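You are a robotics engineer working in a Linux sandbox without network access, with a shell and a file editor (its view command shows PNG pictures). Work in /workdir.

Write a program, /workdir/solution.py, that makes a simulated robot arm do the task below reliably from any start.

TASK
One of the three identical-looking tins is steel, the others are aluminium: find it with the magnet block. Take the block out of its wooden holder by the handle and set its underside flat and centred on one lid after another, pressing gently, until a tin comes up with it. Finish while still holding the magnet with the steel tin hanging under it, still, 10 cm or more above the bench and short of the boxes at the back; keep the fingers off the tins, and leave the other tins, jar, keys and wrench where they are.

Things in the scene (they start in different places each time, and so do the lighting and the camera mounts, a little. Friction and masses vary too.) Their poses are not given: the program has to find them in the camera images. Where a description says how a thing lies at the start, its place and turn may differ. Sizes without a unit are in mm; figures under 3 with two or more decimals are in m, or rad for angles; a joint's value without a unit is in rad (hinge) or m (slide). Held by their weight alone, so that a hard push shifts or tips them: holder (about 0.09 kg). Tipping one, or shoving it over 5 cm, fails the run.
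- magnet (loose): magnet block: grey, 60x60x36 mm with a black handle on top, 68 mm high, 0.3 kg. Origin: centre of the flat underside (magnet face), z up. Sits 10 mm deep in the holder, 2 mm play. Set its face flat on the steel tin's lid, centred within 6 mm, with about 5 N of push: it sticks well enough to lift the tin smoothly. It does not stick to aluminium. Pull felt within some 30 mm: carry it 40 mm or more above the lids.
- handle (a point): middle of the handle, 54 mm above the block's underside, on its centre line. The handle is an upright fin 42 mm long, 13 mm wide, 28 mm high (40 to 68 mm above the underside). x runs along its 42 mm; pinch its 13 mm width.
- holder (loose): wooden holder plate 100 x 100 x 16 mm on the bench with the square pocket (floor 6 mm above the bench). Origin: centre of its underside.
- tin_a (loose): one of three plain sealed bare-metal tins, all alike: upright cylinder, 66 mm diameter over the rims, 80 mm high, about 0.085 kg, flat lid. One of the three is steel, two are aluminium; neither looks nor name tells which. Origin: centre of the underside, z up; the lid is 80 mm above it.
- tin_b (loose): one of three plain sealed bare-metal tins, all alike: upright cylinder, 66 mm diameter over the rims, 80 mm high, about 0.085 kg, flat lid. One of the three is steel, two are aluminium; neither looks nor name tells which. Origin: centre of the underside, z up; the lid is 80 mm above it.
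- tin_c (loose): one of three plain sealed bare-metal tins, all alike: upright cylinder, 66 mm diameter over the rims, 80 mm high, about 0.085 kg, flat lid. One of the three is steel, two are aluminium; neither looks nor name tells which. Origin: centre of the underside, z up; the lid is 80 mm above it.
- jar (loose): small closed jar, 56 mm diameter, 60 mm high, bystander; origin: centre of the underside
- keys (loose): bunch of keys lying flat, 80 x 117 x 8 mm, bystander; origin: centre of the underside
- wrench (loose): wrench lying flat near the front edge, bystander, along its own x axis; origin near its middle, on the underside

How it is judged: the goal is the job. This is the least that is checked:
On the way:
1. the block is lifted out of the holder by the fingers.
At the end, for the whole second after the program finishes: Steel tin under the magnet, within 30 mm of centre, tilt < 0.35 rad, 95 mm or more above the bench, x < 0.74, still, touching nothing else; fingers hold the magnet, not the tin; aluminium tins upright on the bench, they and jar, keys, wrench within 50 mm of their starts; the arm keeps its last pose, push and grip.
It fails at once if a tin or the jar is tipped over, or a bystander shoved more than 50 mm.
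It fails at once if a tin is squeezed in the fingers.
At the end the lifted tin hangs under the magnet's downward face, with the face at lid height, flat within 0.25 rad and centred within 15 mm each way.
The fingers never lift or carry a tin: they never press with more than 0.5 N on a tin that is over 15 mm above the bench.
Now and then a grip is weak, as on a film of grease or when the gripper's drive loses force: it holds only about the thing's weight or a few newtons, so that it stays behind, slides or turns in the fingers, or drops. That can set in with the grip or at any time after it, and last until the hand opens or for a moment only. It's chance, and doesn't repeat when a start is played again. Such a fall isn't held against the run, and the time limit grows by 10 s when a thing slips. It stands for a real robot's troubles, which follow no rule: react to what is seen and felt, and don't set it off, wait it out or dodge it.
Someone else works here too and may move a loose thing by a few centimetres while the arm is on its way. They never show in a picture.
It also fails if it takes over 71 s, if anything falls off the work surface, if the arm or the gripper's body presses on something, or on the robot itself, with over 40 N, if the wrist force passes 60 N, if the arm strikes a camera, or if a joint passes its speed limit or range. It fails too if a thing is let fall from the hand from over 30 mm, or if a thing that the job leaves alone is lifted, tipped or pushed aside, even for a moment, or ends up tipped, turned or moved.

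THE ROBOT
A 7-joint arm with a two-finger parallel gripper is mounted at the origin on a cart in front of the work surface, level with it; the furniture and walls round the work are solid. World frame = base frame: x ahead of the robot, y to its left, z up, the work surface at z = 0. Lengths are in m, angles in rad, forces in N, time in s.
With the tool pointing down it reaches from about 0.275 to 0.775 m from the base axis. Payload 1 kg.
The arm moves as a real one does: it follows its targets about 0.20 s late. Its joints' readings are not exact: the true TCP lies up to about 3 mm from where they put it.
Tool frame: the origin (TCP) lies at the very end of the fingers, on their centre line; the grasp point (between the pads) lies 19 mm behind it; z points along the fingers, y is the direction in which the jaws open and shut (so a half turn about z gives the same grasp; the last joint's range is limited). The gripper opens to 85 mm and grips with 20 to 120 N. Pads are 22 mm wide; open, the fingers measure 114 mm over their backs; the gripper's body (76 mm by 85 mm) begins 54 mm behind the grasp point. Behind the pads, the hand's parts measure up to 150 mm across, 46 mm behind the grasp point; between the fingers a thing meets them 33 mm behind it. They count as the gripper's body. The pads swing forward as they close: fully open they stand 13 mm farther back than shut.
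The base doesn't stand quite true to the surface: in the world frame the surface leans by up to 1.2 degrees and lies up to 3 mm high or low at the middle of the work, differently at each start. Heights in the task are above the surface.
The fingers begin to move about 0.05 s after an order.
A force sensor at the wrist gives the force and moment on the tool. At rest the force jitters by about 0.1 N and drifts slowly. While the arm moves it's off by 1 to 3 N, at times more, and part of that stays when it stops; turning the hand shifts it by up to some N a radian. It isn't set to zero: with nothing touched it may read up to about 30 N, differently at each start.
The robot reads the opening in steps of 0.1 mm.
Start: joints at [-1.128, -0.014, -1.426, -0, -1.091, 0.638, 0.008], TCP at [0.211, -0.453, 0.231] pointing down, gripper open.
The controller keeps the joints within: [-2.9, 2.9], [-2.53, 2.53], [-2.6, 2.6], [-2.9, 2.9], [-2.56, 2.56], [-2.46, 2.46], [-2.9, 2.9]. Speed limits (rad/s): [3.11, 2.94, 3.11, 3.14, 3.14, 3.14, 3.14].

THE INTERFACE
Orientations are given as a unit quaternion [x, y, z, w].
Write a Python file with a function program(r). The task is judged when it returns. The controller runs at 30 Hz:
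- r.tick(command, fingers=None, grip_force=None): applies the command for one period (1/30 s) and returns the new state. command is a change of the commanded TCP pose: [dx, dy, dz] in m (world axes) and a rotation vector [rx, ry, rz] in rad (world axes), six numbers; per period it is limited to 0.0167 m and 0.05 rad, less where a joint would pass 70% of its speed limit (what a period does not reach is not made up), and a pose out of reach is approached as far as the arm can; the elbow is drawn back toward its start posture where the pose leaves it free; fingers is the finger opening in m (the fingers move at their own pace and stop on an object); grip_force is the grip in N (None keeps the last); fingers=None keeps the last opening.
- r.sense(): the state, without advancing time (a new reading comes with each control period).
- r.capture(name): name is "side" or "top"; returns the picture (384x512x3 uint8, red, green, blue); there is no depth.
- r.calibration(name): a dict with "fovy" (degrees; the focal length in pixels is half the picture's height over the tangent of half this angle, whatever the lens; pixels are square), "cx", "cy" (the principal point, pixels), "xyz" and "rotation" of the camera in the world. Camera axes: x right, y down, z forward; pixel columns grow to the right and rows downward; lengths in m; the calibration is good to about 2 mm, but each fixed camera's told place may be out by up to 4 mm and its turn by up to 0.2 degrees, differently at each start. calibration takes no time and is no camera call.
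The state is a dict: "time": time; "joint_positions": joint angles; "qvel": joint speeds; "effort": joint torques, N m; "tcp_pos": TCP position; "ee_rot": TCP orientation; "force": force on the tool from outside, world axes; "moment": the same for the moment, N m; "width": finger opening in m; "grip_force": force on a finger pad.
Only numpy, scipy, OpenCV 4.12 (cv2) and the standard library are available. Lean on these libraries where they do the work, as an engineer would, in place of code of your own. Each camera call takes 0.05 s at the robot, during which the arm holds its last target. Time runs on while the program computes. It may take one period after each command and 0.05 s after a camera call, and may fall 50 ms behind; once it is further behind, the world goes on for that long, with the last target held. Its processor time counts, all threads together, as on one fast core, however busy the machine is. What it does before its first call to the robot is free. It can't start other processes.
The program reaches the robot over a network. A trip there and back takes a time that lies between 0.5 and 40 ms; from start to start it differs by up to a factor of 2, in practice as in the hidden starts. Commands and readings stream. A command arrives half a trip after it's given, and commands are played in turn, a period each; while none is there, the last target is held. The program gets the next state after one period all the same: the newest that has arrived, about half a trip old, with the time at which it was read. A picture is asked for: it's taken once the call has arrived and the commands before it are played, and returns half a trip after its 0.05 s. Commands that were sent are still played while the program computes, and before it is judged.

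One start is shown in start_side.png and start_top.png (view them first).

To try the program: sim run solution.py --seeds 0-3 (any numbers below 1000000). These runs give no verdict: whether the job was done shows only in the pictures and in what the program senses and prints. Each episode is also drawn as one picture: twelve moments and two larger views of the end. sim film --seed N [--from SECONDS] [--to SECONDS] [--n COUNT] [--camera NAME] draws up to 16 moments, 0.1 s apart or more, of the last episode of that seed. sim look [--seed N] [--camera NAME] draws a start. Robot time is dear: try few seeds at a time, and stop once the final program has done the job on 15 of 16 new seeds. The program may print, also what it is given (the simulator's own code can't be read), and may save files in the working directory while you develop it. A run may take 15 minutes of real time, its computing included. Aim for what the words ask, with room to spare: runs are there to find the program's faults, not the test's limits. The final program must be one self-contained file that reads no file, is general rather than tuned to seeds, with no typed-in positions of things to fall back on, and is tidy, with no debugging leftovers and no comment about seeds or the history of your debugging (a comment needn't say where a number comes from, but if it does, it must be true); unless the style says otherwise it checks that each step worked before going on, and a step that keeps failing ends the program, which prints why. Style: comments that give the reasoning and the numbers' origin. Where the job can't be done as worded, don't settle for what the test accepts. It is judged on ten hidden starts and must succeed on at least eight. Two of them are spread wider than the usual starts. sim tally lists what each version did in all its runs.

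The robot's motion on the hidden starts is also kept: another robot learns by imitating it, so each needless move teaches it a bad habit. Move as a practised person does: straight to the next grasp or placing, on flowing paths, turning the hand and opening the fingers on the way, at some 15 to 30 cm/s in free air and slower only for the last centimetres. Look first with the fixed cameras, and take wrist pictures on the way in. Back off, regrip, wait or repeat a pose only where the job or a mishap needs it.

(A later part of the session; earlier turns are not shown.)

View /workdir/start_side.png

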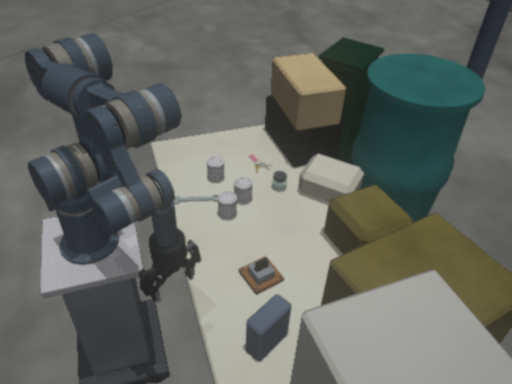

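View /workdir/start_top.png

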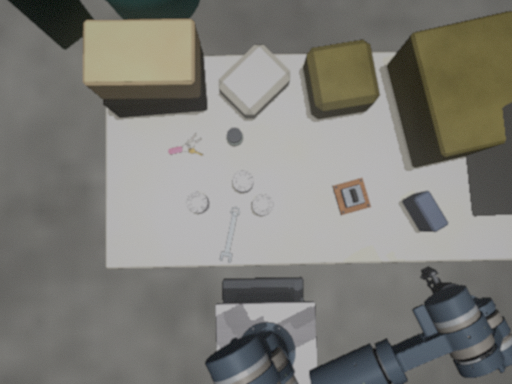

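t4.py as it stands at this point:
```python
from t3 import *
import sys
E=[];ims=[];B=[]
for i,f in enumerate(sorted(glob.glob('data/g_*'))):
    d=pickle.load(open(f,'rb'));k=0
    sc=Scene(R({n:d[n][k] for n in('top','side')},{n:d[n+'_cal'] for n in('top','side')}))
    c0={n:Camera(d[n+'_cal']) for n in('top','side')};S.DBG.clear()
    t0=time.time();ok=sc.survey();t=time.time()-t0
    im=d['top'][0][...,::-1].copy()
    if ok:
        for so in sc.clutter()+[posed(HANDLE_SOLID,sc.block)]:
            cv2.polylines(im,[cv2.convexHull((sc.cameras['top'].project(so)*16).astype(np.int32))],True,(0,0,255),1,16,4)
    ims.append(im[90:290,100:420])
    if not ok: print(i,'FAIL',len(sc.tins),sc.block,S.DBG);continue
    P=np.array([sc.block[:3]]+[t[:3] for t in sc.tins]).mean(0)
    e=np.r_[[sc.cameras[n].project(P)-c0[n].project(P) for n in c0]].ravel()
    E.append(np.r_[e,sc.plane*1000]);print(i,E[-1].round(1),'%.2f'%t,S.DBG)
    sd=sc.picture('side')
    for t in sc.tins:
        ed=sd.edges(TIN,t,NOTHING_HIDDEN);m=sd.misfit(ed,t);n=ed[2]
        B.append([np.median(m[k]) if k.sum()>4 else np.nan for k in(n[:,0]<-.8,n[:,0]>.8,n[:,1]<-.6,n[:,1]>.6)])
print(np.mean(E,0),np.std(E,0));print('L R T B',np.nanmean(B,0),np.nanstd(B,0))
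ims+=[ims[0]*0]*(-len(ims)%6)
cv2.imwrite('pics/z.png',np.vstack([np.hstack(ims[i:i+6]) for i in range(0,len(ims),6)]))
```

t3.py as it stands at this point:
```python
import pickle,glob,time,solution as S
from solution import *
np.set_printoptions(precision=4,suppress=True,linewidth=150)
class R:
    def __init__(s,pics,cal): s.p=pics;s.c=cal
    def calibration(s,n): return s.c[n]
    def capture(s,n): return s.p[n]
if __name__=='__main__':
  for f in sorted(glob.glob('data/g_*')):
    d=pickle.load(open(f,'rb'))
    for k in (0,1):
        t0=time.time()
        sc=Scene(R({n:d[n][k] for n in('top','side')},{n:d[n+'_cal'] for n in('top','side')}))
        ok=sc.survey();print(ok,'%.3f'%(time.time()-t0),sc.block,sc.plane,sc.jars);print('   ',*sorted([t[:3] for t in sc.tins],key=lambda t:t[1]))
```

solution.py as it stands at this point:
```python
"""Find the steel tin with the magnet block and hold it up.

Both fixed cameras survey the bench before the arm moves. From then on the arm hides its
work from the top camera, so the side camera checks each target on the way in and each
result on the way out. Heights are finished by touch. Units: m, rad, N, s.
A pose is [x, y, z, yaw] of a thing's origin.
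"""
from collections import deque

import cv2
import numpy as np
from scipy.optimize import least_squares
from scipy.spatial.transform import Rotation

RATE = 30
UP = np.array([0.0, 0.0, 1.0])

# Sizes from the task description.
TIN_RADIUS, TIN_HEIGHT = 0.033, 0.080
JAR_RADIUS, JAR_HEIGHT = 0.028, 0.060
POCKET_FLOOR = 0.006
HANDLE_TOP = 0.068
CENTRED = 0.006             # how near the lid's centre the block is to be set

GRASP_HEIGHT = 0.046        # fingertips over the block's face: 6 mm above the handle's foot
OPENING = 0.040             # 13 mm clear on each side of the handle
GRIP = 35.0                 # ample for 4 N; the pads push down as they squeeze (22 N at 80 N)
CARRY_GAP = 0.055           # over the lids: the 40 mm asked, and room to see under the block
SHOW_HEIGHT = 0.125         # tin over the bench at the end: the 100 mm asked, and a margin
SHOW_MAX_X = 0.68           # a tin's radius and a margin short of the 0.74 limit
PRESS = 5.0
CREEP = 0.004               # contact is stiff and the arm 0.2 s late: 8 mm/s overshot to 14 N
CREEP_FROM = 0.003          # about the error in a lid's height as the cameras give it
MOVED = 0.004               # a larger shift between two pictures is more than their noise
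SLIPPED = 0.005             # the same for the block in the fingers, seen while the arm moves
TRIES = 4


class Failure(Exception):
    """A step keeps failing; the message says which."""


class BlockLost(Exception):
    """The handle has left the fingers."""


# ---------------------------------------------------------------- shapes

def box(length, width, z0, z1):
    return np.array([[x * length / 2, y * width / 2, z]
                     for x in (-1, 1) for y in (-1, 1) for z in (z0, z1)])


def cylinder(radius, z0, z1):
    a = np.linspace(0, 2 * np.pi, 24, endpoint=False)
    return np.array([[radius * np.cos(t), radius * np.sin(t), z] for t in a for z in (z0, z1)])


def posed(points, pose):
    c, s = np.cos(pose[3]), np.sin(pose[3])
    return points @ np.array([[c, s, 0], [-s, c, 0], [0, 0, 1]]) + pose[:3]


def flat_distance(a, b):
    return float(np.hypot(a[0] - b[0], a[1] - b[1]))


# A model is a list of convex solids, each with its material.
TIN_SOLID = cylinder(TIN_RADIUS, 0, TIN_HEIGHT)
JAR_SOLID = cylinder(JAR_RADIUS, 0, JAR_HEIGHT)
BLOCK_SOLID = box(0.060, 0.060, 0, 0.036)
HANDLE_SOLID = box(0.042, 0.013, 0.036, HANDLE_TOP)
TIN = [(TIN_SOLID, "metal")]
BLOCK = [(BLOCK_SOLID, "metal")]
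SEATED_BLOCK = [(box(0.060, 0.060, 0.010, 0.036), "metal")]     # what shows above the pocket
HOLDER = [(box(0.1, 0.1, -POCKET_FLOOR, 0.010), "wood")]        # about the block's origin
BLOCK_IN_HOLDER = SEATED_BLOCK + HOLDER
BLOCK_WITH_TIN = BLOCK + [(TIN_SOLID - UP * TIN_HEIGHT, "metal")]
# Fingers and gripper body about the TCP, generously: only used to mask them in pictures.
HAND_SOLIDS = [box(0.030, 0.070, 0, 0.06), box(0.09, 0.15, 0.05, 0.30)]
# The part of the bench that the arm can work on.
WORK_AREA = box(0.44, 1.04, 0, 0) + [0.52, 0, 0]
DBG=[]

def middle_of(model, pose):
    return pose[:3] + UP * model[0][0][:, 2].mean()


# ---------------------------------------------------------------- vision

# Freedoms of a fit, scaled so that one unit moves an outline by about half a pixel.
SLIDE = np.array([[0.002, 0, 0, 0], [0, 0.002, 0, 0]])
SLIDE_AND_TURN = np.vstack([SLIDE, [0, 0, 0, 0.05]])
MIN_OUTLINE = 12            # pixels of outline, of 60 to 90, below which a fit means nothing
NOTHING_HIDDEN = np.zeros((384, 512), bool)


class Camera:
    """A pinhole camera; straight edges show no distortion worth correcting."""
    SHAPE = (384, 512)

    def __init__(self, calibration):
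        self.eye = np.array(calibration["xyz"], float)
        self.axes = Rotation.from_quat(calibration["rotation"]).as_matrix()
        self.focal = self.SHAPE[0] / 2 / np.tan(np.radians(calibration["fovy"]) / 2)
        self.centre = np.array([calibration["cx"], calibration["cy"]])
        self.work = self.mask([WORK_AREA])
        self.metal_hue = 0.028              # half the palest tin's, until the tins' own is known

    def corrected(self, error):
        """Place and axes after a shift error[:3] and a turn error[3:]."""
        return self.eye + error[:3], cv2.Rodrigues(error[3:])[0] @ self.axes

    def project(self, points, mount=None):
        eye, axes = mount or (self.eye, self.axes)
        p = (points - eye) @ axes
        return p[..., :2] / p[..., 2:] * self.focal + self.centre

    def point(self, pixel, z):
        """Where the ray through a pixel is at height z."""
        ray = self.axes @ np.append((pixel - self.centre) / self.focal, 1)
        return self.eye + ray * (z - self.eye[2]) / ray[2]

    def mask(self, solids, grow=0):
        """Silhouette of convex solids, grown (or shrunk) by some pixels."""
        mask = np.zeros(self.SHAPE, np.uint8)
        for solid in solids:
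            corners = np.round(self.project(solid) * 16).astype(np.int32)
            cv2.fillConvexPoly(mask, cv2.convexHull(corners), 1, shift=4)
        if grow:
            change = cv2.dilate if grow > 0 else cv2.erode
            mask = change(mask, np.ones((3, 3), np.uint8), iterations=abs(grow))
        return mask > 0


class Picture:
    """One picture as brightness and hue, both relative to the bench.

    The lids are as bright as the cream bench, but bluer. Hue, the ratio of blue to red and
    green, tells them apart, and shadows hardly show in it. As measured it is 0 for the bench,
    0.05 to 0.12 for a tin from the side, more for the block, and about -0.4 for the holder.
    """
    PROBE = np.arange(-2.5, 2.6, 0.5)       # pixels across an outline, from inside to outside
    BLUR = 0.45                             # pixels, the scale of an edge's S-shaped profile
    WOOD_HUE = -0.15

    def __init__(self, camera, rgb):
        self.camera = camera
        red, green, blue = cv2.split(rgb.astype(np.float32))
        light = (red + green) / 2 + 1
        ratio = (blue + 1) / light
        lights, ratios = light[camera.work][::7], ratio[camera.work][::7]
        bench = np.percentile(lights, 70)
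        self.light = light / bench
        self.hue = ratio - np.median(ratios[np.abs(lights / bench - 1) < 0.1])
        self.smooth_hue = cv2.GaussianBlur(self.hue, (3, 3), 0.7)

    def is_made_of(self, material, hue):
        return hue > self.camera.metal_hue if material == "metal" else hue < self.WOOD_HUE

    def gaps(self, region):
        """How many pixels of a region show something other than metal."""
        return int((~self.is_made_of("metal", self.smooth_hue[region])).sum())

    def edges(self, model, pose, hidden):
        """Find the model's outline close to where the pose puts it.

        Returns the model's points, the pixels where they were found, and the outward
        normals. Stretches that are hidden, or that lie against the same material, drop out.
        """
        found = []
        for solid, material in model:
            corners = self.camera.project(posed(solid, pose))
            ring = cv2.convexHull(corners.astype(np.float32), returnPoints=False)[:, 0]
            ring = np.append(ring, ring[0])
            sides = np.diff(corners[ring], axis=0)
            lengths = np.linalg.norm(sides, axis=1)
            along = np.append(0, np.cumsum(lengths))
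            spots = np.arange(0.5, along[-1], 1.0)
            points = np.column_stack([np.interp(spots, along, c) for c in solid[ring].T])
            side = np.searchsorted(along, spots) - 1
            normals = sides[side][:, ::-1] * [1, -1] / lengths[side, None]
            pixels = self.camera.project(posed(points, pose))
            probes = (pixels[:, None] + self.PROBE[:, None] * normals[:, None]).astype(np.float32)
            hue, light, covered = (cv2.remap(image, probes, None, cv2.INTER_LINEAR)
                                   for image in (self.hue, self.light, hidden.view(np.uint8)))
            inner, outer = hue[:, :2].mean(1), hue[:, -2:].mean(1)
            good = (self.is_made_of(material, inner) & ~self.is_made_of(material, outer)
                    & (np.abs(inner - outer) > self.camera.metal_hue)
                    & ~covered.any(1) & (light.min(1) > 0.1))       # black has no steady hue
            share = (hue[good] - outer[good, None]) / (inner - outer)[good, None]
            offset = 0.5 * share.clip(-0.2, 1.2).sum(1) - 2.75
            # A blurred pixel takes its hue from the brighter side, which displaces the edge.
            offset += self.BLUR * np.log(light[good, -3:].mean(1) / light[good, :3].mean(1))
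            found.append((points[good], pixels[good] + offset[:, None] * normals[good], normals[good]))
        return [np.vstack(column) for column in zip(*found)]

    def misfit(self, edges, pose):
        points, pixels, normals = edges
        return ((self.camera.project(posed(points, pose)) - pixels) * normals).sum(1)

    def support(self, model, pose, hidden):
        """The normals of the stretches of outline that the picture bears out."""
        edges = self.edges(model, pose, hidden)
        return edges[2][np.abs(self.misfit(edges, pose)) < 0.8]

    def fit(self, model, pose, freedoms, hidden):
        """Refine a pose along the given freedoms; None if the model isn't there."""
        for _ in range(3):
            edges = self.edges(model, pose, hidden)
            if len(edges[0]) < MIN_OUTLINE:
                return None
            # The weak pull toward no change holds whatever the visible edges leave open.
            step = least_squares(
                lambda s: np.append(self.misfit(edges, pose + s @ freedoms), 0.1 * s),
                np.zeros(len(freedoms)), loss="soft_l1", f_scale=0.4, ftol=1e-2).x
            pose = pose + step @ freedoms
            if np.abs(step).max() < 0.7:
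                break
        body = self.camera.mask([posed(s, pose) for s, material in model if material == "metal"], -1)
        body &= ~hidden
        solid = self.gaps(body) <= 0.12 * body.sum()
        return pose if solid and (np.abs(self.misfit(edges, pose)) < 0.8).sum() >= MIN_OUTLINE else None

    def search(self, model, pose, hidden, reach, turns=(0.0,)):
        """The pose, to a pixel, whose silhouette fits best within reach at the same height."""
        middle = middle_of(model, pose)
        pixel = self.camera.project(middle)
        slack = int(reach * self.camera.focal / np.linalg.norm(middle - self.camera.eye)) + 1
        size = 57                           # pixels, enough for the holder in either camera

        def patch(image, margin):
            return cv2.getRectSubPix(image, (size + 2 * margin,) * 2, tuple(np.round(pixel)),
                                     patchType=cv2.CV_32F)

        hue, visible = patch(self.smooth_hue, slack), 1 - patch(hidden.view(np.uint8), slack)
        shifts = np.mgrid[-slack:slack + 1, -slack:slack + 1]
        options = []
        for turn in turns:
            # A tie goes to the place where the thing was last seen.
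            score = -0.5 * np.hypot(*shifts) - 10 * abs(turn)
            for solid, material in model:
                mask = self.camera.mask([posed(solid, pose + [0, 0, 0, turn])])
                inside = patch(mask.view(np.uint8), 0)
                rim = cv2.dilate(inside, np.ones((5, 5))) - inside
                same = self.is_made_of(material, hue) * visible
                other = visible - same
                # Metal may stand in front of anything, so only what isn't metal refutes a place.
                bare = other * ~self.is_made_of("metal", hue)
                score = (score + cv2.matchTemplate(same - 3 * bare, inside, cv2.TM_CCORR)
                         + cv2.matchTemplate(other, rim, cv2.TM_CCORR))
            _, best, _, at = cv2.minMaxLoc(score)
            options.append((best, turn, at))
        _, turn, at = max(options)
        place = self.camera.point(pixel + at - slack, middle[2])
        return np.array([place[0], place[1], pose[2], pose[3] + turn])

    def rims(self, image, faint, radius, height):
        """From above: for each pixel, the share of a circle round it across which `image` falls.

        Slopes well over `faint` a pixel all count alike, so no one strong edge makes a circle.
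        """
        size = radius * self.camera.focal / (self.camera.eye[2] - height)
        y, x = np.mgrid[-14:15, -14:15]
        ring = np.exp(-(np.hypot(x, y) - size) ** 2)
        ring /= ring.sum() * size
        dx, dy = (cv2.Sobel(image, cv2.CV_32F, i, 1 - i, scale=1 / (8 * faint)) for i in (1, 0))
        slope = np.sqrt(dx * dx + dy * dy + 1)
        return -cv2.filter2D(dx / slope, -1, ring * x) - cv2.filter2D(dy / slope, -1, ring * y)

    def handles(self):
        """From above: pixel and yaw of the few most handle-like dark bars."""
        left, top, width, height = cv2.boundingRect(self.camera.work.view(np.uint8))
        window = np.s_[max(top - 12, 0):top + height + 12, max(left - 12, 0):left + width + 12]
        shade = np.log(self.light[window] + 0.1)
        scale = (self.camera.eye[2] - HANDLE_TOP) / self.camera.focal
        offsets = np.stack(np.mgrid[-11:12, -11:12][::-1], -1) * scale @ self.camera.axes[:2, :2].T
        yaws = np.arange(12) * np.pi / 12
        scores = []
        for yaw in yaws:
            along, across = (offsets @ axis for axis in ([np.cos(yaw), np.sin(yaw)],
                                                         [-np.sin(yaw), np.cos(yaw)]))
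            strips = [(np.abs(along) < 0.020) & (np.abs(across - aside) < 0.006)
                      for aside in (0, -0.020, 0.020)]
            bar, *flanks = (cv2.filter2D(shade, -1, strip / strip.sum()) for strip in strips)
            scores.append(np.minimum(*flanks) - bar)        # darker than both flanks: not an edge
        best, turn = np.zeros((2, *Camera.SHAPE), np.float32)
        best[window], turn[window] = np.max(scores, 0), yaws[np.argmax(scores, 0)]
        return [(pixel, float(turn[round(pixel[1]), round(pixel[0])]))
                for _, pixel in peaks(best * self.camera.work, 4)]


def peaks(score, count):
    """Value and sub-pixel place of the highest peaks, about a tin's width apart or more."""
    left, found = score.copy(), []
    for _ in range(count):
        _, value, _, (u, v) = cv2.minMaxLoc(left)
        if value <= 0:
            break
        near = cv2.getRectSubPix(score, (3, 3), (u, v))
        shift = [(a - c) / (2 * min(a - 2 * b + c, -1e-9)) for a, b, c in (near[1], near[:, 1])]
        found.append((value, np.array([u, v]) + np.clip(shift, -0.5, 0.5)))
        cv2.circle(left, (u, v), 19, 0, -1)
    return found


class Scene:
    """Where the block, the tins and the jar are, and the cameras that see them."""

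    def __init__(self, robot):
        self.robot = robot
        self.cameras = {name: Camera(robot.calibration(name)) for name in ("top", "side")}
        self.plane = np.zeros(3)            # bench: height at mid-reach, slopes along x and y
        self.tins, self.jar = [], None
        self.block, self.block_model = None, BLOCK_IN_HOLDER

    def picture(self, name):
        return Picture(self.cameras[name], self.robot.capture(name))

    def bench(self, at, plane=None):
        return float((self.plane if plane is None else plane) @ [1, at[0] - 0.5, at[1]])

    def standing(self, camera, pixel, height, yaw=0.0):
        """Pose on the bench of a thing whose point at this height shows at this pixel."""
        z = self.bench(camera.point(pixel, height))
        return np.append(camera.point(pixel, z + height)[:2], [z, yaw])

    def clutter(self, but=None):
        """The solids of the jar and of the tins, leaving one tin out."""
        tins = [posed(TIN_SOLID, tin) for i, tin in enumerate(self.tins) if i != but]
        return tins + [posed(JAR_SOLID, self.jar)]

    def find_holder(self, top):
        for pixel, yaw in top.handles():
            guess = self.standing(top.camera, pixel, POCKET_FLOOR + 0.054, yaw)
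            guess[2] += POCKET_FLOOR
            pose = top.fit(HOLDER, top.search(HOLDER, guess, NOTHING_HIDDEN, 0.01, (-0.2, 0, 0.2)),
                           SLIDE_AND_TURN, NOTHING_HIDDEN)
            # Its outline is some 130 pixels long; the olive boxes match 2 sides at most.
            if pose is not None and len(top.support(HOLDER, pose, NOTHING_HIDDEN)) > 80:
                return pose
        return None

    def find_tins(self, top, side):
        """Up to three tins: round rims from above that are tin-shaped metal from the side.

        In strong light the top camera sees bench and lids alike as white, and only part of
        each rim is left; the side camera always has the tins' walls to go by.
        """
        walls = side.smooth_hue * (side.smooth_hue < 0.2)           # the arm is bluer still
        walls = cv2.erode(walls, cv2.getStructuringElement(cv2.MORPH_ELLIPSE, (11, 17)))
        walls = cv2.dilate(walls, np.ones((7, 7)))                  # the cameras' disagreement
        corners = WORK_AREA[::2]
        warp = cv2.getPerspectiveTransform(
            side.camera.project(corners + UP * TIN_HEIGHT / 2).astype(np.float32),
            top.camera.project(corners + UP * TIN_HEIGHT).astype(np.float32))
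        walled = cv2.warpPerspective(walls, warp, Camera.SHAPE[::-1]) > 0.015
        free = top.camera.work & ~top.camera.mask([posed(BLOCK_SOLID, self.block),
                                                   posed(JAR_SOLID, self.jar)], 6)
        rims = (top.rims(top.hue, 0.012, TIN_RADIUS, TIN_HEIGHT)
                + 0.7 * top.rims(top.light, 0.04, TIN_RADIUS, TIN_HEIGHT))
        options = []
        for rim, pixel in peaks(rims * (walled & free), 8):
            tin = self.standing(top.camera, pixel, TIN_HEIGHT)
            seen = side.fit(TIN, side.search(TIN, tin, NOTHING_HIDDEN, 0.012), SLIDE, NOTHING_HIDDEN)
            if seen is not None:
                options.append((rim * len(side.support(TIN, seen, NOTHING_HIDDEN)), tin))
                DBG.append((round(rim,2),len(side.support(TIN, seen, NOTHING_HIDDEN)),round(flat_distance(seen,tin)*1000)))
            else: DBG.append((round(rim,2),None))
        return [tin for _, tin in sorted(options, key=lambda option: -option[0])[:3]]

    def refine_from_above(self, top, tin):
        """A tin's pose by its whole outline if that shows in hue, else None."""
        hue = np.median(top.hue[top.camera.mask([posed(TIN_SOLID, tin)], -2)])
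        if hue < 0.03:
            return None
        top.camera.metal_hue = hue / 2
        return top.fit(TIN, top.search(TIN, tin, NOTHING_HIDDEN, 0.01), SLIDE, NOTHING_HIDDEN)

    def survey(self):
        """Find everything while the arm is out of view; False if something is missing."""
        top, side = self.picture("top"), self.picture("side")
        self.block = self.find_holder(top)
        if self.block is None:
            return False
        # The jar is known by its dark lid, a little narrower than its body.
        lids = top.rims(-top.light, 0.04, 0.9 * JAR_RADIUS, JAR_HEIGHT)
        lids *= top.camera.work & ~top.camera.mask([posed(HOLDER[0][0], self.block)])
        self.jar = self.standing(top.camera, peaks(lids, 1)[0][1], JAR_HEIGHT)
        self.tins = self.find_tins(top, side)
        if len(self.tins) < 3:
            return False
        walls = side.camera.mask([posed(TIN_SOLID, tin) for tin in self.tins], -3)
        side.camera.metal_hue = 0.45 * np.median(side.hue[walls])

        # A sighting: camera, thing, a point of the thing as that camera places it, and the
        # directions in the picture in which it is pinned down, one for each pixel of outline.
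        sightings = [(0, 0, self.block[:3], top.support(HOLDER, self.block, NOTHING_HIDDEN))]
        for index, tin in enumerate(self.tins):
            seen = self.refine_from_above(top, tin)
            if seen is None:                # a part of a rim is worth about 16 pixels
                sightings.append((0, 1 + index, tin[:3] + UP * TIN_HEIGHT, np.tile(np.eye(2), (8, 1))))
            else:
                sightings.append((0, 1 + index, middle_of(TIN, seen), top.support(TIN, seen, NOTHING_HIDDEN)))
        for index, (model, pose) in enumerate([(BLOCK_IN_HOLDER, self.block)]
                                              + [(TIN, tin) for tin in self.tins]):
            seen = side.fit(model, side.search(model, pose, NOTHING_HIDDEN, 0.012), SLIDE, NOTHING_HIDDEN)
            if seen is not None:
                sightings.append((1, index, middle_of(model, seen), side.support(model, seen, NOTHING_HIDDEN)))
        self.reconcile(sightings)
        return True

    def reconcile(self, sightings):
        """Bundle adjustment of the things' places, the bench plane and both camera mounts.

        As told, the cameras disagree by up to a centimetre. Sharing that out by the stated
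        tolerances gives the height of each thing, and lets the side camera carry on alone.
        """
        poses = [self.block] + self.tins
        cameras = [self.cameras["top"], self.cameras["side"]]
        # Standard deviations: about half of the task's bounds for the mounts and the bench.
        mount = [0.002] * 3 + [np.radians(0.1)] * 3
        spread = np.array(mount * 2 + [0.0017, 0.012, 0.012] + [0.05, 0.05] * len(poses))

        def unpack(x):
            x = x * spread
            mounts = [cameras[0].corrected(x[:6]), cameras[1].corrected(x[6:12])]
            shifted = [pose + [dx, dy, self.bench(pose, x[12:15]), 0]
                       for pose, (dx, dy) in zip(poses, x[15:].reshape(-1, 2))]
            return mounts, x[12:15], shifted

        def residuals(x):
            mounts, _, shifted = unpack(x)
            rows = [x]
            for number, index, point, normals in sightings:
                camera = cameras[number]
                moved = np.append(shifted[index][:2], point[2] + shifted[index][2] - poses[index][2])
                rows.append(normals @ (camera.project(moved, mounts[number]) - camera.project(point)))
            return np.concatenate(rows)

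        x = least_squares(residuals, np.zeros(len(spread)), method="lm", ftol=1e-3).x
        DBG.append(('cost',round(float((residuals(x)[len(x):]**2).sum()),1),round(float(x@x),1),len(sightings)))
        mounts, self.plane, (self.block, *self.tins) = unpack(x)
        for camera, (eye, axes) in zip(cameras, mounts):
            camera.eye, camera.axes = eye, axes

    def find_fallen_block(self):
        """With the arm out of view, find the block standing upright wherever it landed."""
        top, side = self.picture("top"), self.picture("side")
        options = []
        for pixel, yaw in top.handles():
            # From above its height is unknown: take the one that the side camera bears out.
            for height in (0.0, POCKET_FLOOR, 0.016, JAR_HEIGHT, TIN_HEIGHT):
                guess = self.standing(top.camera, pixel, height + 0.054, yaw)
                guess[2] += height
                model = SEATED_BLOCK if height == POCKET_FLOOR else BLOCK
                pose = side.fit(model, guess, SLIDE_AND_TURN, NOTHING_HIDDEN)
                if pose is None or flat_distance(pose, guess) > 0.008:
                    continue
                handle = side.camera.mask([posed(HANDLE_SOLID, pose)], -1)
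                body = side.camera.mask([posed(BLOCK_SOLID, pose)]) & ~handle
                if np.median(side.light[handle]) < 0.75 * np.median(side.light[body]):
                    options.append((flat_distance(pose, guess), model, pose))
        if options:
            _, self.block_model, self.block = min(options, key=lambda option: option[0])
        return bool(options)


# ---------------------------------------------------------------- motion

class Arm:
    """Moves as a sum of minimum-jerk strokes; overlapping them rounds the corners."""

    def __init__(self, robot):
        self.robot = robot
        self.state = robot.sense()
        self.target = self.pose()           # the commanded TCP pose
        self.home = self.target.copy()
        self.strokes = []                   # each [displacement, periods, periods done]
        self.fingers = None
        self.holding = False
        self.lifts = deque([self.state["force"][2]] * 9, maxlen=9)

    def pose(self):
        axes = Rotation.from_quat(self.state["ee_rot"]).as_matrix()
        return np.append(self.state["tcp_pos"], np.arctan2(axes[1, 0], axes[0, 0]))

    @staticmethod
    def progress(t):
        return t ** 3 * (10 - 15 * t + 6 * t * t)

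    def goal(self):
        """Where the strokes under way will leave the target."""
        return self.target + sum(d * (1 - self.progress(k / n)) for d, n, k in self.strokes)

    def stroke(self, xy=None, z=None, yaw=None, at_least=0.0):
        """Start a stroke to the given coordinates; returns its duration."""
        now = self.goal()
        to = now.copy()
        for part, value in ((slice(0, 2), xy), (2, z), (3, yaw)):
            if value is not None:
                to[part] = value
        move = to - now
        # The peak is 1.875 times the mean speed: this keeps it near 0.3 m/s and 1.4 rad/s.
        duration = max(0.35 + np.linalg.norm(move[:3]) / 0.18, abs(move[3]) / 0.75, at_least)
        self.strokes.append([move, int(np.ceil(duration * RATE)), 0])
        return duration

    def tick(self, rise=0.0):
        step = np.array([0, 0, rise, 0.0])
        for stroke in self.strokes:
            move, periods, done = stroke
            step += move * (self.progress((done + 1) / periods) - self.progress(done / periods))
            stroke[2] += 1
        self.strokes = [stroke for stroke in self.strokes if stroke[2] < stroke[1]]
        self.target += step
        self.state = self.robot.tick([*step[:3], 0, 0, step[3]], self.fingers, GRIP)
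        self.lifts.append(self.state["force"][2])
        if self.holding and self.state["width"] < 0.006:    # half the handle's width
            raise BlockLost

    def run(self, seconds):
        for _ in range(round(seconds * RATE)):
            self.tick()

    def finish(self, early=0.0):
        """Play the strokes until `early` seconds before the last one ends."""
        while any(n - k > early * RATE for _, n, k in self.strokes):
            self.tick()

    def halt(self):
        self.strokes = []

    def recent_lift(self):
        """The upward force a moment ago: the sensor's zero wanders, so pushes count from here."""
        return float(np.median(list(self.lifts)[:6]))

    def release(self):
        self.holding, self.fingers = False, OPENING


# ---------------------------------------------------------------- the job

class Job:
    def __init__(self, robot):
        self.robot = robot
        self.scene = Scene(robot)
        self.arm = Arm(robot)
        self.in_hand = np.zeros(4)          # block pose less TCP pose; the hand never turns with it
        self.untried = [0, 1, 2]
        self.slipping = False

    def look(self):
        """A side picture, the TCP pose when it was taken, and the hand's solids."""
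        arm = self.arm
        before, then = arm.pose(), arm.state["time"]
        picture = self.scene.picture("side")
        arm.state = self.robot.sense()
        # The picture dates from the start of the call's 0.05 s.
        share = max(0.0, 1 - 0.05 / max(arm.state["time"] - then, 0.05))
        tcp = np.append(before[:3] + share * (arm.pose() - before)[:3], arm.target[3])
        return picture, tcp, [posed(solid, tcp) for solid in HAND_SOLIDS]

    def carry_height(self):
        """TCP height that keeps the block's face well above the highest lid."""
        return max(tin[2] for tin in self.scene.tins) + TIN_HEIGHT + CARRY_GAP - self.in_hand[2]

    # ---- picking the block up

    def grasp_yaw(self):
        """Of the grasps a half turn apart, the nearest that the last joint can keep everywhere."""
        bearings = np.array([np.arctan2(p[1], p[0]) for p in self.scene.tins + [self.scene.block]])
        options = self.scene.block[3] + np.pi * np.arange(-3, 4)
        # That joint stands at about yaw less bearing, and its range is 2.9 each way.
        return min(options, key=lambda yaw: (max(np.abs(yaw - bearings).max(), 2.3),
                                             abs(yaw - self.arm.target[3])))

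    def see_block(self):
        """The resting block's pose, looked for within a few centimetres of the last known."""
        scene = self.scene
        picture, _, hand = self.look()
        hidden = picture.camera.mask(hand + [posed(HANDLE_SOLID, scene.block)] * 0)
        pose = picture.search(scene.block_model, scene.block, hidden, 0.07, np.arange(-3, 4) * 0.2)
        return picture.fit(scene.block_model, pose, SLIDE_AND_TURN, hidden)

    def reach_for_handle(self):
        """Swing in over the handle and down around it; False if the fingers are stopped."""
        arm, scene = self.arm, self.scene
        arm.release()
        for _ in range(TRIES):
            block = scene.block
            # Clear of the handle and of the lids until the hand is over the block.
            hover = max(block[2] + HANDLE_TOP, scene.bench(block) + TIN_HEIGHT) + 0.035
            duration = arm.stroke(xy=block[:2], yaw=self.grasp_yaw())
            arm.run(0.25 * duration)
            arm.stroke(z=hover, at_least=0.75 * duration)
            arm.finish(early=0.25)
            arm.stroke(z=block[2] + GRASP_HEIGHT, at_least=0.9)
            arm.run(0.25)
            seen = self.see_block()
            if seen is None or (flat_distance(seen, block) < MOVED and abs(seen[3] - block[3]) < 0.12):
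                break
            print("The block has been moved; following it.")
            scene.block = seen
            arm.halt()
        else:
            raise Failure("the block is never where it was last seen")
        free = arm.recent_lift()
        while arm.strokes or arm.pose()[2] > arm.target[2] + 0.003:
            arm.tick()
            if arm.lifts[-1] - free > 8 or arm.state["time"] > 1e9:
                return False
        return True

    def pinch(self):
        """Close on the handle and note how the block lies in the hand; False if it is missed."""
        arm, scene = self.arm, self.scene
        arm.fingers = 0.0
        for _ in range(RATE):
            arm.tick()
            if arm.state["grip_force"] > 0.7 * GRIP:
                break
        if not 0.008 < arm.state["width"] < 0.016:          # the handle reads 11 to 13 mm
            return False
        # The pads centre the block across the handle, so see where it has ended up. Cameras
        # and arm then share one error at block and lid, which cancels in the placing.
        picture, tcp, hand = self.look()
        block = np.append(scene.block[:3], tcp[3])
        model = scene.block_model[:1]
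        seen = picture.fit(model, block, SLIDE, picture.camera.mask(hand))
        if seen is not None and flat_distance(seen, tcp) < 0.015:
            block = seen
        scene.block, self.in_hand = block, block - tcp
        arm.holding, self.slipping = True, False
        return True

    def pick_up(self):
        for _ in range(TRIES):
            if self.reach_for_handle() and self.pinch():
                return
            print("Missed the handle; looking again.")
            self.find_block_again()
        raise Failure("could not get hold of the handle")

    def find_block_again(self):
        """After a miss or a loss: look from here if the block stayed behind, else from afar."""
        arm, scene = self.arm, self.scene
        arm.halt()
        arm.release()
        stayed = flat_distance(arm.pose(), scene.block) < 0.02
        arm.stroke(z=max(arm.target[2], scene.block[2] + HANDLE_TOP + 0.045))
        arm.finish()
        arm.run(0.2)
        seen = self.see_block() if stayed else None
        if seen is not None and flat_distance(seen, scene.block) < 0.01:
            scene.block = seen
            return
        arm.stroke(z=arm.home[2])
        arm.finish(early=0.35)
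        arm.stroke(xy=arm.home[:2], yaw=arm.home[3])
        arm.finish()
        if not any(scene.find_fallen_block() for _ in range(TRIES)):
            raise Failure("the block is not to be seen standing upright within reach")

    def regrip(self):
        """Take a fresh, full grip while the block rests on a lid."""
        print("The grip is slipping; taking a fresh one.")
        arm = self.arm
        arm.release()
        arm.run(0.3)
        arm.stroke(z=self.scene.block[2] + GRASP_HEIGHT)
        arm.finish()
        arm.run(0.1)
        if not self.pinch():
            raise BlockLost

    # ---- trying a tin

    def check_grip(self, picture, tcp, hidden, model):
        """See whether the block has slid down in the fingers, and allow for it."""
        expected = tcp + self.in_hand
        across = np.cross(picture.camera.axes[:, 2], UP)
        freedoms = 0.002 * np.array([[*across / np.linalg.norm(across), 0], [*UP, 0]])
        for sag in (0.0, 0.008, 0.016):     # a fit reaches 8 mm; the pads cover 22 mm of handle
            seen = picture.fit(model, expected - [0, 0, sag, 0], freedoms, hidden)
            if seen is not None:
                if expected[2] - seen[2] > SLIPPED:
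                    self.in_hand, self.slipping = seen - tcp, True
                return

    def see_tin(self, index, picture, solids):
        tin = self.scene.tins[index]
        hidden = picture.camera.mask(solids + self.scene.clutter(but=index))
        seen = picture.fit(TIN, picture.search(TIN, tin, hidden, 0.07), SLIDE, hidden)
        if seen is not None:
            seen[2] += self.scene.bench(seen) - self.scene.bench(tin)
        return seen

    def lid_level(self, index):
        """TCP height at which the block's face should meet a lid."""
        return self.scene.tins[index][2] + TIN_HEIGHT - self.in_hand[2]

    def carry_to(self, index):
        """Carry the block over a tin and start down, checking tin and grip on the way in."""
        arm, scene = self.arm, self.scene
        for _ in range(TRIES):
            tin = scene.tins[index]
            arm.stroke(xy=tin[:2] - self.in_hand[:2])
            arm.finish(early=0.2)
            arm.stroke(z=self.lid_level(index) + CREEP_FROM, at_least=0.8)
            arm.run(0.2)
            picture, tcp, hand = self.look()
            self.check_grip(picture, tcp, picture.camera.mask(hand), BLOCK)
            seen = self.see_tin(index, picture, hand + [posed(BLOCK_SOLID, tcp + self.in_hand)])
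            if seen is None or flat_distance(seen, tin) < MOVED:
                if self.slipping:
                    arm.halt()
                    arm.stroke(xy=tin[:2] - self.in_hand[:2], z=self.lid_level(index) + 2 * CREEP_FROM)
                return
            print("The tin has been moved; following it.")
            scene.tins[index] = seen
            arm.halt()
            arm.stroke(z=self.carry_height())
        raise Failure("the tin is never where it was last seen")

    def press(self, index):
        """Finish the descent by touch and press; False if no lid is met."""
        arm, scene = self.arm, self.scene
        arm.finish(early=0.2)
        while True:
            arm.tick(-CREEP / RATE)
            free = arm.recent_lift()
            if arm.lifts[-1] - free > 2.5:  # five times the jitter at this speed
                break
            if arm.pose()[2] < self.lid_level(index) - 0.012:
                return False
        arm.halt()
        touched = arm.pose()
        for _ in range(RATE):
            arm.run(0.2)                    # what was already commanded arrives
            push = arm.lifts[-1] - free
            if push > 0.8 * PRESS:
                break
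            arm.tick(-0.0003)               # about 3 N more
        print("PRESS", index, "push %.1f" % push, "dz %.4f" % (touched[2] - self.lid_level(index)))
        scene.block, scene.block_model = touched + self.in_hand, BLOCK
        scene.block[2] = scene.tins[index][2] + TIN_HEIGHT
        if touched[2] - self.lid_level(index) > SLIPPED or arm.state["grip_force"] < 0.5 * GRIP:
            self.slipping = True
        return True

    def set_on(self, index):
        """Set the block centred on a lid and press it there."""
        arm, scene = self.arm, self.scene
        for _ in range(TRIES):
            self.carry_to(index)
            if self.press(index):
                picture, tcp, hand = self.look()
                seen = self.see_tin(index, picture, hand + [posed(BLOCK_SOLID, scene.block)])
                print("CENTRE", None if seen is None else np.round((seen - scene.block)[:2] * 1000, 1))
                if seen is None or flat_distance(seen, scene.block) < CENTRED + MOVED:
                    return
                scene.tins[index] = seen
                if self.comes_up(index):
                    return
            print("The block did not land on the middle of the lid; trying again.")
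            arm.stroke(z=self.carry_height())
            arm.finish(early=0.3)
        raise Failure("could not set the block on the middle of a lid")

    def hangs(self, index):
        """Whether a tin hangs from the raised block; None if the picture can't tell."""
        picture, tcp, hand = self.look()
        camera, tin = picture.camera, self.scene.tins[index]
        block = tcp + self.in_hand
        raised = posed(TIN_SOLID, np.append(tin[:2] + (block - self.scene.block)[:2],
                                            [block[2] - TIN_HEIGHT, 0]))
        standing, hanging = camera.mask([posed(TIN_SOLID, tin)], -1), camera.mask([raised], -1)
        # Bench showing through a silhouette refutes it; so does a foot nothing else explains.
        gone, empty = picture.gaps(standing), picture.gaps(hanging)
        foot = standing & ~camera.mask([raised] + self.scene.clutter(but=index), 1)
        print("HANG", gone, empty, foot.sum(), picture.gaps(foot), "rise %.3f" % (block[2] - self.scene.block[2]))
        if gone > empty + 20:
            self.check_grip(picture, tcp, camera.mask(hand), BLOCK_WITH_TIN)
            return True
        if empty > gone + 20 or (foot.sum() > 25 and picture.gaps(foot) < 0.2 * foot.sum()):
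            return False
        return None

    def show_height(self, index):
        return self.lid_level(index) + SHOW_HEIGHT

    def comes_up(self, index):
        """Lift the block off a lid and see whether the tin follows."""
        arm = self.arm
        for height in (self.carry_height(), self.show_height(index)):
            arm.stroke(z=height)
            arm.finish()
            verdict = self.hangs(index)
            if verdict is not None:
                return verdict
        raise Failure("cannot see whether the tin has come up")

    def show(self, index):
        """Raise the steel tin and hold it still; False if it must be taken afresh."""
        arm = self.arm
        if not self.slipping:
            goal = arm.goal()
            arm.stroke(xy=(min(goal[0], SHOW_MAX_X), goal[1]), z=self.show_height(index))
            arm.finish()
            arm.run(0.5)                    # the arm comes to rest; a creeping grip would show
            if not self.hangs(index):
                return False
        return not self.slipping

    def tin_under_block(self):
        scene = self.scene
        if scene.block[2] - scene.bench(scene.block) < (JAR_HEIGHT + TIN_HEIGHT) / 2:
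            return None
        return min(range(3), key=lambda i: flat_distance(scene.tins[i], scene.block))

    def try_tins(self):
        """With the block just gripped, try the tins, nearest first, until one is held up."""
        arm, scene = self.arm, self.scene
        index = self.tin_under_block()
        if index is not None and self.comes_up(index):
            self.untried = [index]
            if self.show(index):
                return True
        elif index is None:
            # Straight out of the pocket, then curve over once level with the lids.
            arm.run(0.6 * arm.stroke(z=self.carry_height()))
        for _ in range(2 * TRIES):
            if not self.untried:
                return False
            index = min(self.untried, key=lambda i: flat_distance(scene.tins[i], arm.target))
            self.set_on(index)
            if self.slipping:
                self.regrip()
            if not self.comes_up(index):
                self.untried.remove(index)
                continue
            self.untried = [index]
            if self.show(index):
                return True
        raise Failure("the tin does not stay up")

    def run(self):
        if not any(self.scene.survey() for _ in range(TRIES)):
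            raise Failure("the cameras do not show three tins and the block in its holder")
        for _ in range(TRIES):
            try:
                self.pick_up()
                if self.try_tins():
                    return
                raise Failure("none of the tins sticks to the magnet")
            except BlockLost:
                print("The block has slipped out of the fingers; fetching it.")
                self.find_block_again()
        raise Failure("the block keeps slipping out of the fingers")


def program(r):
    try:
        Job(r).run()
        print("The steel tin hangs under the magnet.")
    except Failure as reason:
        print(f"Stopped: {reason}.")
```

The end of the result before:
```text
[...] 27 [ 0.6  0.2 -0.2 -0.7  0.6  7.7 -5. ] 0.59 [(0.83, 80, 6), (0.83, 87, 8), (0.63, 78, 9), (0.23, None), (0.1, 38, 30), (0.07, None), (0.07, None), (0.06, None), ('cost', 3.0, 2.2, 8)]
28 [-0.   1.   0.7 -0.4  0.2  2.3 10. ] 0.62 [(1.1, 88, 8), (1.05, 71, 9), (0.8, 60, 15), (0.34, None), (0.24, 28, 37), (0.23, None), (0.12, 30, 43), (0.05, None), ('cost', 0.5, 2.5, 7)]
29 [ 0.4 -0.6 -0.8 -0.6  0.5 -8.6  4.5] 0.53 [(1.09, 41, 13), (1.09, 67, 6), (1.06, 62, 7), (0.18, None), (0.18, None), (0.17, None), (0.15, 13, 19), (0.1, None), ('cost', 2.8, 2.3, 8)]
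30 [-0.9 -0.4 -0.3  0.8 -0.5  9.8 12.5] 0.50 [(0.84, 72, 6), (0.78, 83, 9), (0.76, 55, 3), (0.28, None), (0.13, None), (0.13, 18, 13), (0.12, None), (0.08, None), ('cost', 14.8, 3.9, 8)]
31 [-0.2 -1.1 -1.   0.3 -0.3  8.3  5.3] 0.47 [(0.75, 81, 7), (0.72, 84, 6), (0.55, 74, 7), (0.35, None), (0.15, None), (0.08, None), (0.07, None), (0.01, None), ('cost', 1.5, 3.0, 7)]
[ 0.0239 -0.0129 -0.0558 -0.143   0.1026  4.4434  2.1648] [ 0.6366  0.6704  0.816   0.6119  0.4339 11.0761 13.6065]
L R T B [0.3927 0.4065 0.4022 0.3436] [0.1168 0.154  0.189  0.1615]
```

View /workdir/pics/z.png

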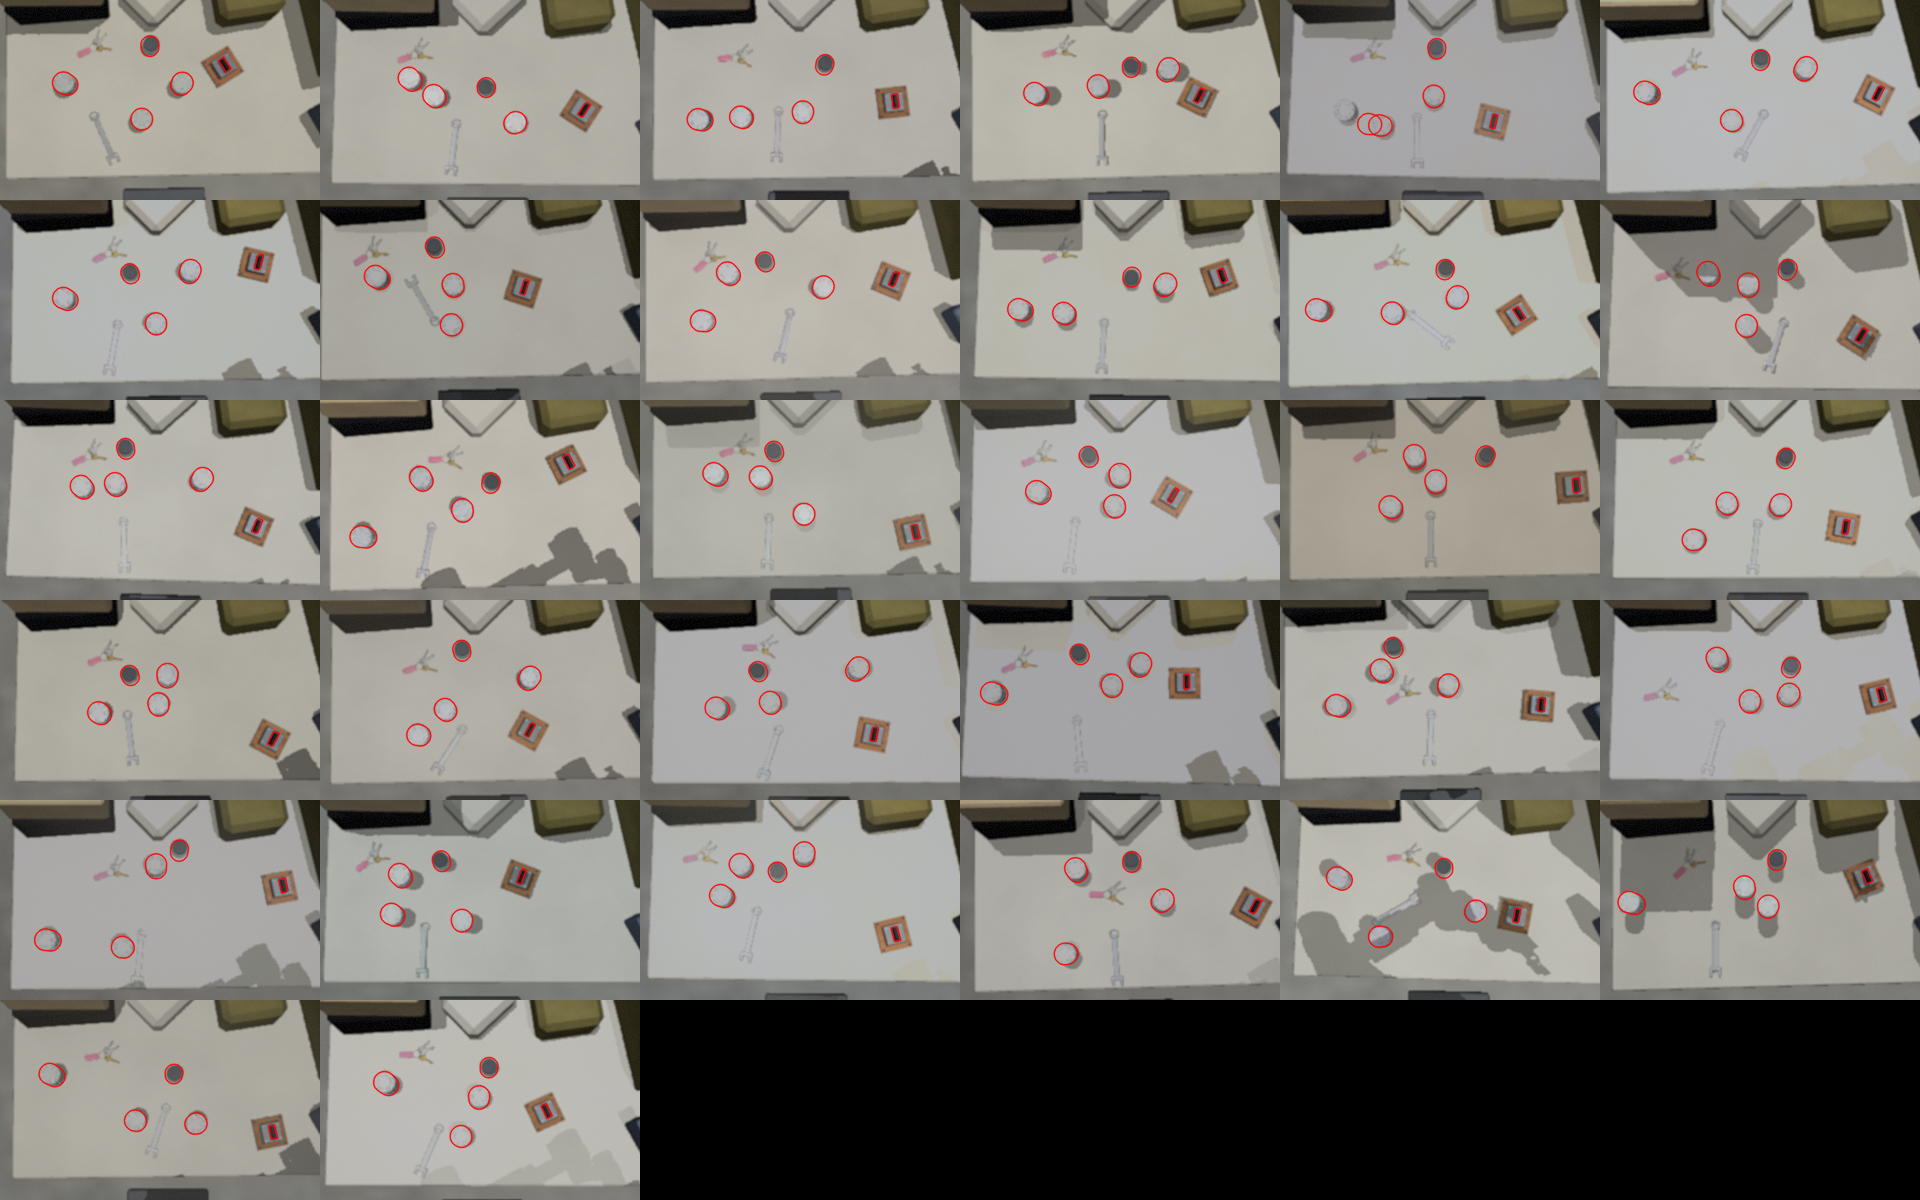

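```bash
cd /workdir; python3 - <<'E'
s=open('solution.py').read()
s=s.replace('''        body = self.camera.mask([posed(s, pose) for s, material in model if material == "metal"], -1)
        body &= ~hidden
''','''        body = self.camera.mask([posed(s, pose) for s, material in model if material == "metal"], -1)
        body &= ~hidden
        if model is not TIN:
            body &= ~self.camera.mask([posed(HANDLE_SOLID, pose)], 1)
''')
s=s.replace('''            if seen is not None:
                options.append((rim *''','''            if seen is not None and flat_distance(seen, tin) < 0.028:   # up to 18 mm seen on true tins
                options.append((rim *''')
s=s.replace('''TIN_SOLID = cylinder(TIN_RADIUS, 0, TIN_HEIGHT)''','''TIN_SOLID = cylinder(TIN_RADIUS - 0.0012, 0.0005, TIN_HEIGHT - 0.0005)   # as its outline measures''')
open('solution.py','w').write(s)
E
OMP_NUM_THREADS=1 python3 t4.py | cut -c1-75,200-400 | awk '{print}' | tail -36
cat > t9.py <<'E'
from t3 import *
B=[]
for i,f in enumerate(sorted(glob.glob('data/g_*'))):
    d=pickle.load(open(f,'rb'));k=0
    sc=Scene(R({n:d[n][k] for n in('top','side')},{n:d[n+'_cal'] for n in('top','side')}));S.DBG.clear();sc.survey()
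    sd=sc.picture('side');r=[]
    for M in(SEATED_BLOCK,HOLDER):
        ed=sd.edges(M,sc.block,NOTHING_HIDDEN);m=sd.misfit(ed,sc.block);n=ed[2]
        r+=[np.median(m[k]) if k.sum()>4 else np.nan for k in(n[:,0]<-.6,n[:,0]>.6,n[:,1]<-.6,n[:,1]>.6)]
    q=sd.fit(SEATED_BLOCK,sc.block,SLIDE,NOTHING_HIDDEN)
    b=sc.block.copy();ok=sc.find_fallen_block()
    B.append(r+list((q-b)[:2]*1000 if q is not None else [np.nan]*2))
    print(i,S.DBG[-1],np.round(B[-1][-2:],1),ok,((sc.block-b)*1000).round())
print(np.nanmean(B,0),np.nanstd(B,0))
E
python3 t9.py
```

```text
0 [ -1.3   1.1   0.9   0.7  -0.5 -12.9  -0.7] 0.65 [(0.75, 84, 11), (0.75, 
1 [ 0.2 -0.7 -1.1 -0.2  0.2 -3.1  8.6] 0.50 [(1.16, 59, 8), (1.14, 86, 5), 
2 [-0.1 -0.1  0.5  0.6 -0.3  0.8 -8.2] 0.47 [(0.86, 66, 5), (0.77, 78, 5), 
3 [ 0.5 -0.1 -0.8 -0.5  0.4  4.7 12.1] 0.57 [(0.95, 75, 4), (0.84, 79, 9), 
4 [ 1.   0.5  0.4 -1.3  0.8 -5.7  1.9] 0.59 [(0.3, 80, 10), (0.25, 63, 14),
5 [-0.3  0.7  0.2 -0.4  0.   0.7  4.2] 0.45 [(0.55, 81, 5), (0.55, 56, 4), 
6 [-0.5  0.1 -0.6 -0.7  0.3 -5.  19.8] 0.55 [(0.92, 85, 2), (0.73, 73, 5), 
7 [ 0.3 -0.8 -0.8 -0.1  0.1  6.8  8.6] 0.62 [(0.75, 73, 6), (0.73, 68, 5), 
8 [ 0.3 -0.2 -0.7 -0.7  0.4 -7.2  9.4] 0.61 [(1.1, 86, 5), (0.85, 75, 13), 
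9 [ 0.1 -1.4 -1.8  0.1  0.1 -1.2 -5.2] 0.68 [(0.84, 72, 9), (0.81, 50, 12),
10 [-0.6  0.5  0.4  0.8 -0.5  0.4 -3.5] 0.66 [(0.92, 49, 8), (0.86, 84, 8),
11 [ 0.2  1.3  0.6 -0.5  0.4  1.9 -4.5] 0.62 [(1.21, 66, 10), (0.84, 81, 7)
12 [ 0.  -0.5 -1.   0.3 -0.  11.8 -8.8] 0.63 [(0.82, 85, 0), (0.69, 63, 4),
13 [-0.6 -0.   0.1  0.9 -0.5  4.3 -7.9] 0.57 [(0.96, 81, 8), (0.88, 54, 7),
14 [ 0.1 -0.8 -0.7  0.   0.1 -4.6  2.4] 0.59 [(1.15, 78, 5), (1.0, 62, 5), 
15 [-0.8 -0.  -0.2  0.5 -0.5 -1.5 14.7] 0.55 [(0.42, 69, 5), (0.38, None), 
16 [-1.1  0.2 -0.   0.8 -0.6  2.5 20.1] 0.60 [(1.0, 67, 6), (0.97, 77, 4), 
17 [  0.6   0.6   0.2  -0.3   0.4   0.5 -12.6] 0.57 [(0.81, 77, 4), (0.8, 7
18 [ 0.  -0.3 -0.6 -0.3  0.1 12.2  8.2] 0.57 [(0.88, 75, 8), (0.81, 80, 2),
19 [-0.5 -0.2 -0.1  0.6 -0.4 -0.3  4.1] 0.58 [(0.97, 88, 7), (0.94, 78, 3),
20 [ 0.5 -0.4 -1.  -0.8  0.5  0.8 -5. ] 0.52 [(0.52, 77, 8), (0.48, 86, 7),
21 [ 0.3  0.  -0.3 -1.   0.5 -2.4 14.3] 0.60 [(0.65, 83, 5), (0.64, 81, 9),
22 [-0.6 -0.1  0.1  0.6 -0.5 -1.3  6.9] 0.56 [(0.8, 82, 7), (0.77, 76, 4), 
23 [ 0.5  0.9  1.2 -1.   0.5  6.1 -9.6] 0.59 [(0.52, 80, 10), (0.51, 76, 10
24 [ 0.2  1.6  1.7 -0.8  0.4 20.4 10.1] 0.58 [(0.31, 69, 13), (0.28, None),
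25 [ 0.9  0.  -0.3 -0.8  0.7  7.7 -5.1] 0.64 [(0.92, 78, 8), (0.66, 75, 10)
26 [  0.1   0.3   0.4  -0.3   0.1 -12.    3.2] 0.58 [(0.66, 79, 3), (0.61, 
27 [ 0.6  0.2 -0.2 -0.7  0.6 10.  -4.8] 0.57 [(0.83, 78, 5), (0.83, 85, 8),
28 [-0.4  0.9  0.7 -0.4  0.2  1.8 12.9] 0.61 [(1.1, 85, 7), (1.05, 70, 9), 
29 [ 0.4 -0.6 -0.7 -0.6  0.5 -4.6  4.7] 0.56 [(1.09, 42, 11), (1.09, 65, 6)
30 [-1.  -0.4 -0.4  1.  -0.6  5.8 11.3] 0.50 [(0.84, 68, 7), (0.78, 81, 9),
31 [-0.2 -1.2 -1.   0.3 -0.3  7.2  5.9] 0.58 [(0.75, 78, 7), (0.72, 82, 5),
[-0.0336  0.0302 -0.151  -0.1254  0.0788  1.3925  3.3612] [0.566  0.6813 0.
L R T B [0.1184 0.1498 0.0975 0.1004] [0.1017 0.1088 0.1725 0.1179]
0 ('cost', 2.8, 5.5, 8) [-1.2 -3.5] True [-1. -4. -0. 40.]
1 ('cost', 1.4, 2.8, 8) [-0.9 -1.8] True [-1. -2.  0.  7.]
2 ('cost', 1.4, 2.8, 8) [nan nan] False [0. 0. 0. 0.]
3 ('cost', 6.8, 3.8, 8) [-1.1 -2.7] True [-1. -3.  0.  6.]
4 ('cost', 2.0, 3.8, 8) [-0.3 -1.9] True [ -0.  -2.   0. -10.]
5 ('cost', 2.9, 1.9, 7) [nan nan] False [0. 0. 0. 0.]
6 ('cost', 3.6, 6.4, 8) [nan nan] False [0. 0. 0. 0.]
7 ('cost', 0.9, 2.1, 7) [nan nan] False [0. 0. 0. 0.]
8 ('cost', 1.5, 2.6, 8) [nan nan] False [0. 0. 0. 0.]
9 ('cost', 4.8, 6.8, 8) [nan nan] False [0. 0. 0. 0.]
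10 ('cost', 4.4, 1.9, 8) [nan nan] False [0. 0. 0. 0.]
11 ('cost', 1.4, 3.5, 8) [-0.8 -1.9] True [-1. -2. -0. 14.]
12 ('cost', 1.7, 4.8, 8) [nan nan] False [0. 0. 0. 0.]
13 ('cost', 0.9, 1.9, 8) [nan nan] False [0. 0. 0. 0.]
14 ('cost', 1.7, 1.4, 8) [nan nan] False [0. 0. 0. 0.]
15 ('cost', 1.9, 3.0, 8) [nan nan] False [0. 0. 0. 0.]
16 ('cost', 2.6, 6.0, 8) [-0.4 -0.3] True [ -0.  -0.  -0. -34.]
17 ('cost', 2.7, 2.4, 8) [nan nan] False [0. 0. 0. 0.]
18 ('cost', 1.0, 2.8, 8) [nan nan] False [0. 0. 0. 0.]
19 ('cost', 0.5, 0.8, 7) [nan nan] False [0. 0. 0. 0.]
20 ('cost', 5.2, 3.4, 7) [nan nan] False [0. 0. 0. 0.]
21 ('cost', 2.8, 3.1, 8) [nan nan] False [0. 0. 0. 0.]
22 ('cost', 0.4, 1.2, 7) [nan nan] False [0. 0. 0. 0.]
23 ('cost', 3.9, 5.5, 8) [nan nan] False [0. 0. 0. 0.]
24 ('cost', 2.8, 9.7, 8) [nan nan] False [0. 0. 0. 0.]
25 ('cost', 2.4, 2.5, 7) [nan nan] False [0. 0. 0. 0.]
26 ('cost', 0.7, 1.7, 8) [nan nan] False [0. 0. 0. 0.]
27 ('cost', 2.5, 2.4, 8) [ 0.  -0.1] True [  2.   4.  -6. -11.]
28 ('cost', 3.4, 2.9, 8) [-0.6 -3. ] True [-1. -3.  0. -6.]
29 ('cost', 1.9, 1.8, 8) [-1.8 -3.3] True [-2. -3.  0.  8.]
30 ('cost', 6.4, 3.8, 8) [-0.9 -5. ] True [ -1.  -5.  -0. -28.]
31 ('cost', 0.8, 3.1, 7) [nan nan] False [0. 0. 0. 0.]
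[-0.0302  0.3319  0.6894 -0.4597  0.3493  0.2184  0.186   0.4401 -0.8015 -2.3657] [0.4594 0.6722 0.6934 0.3483 0.1899 0.1831 0.2486 0.266  0.4904 1.4057]
```

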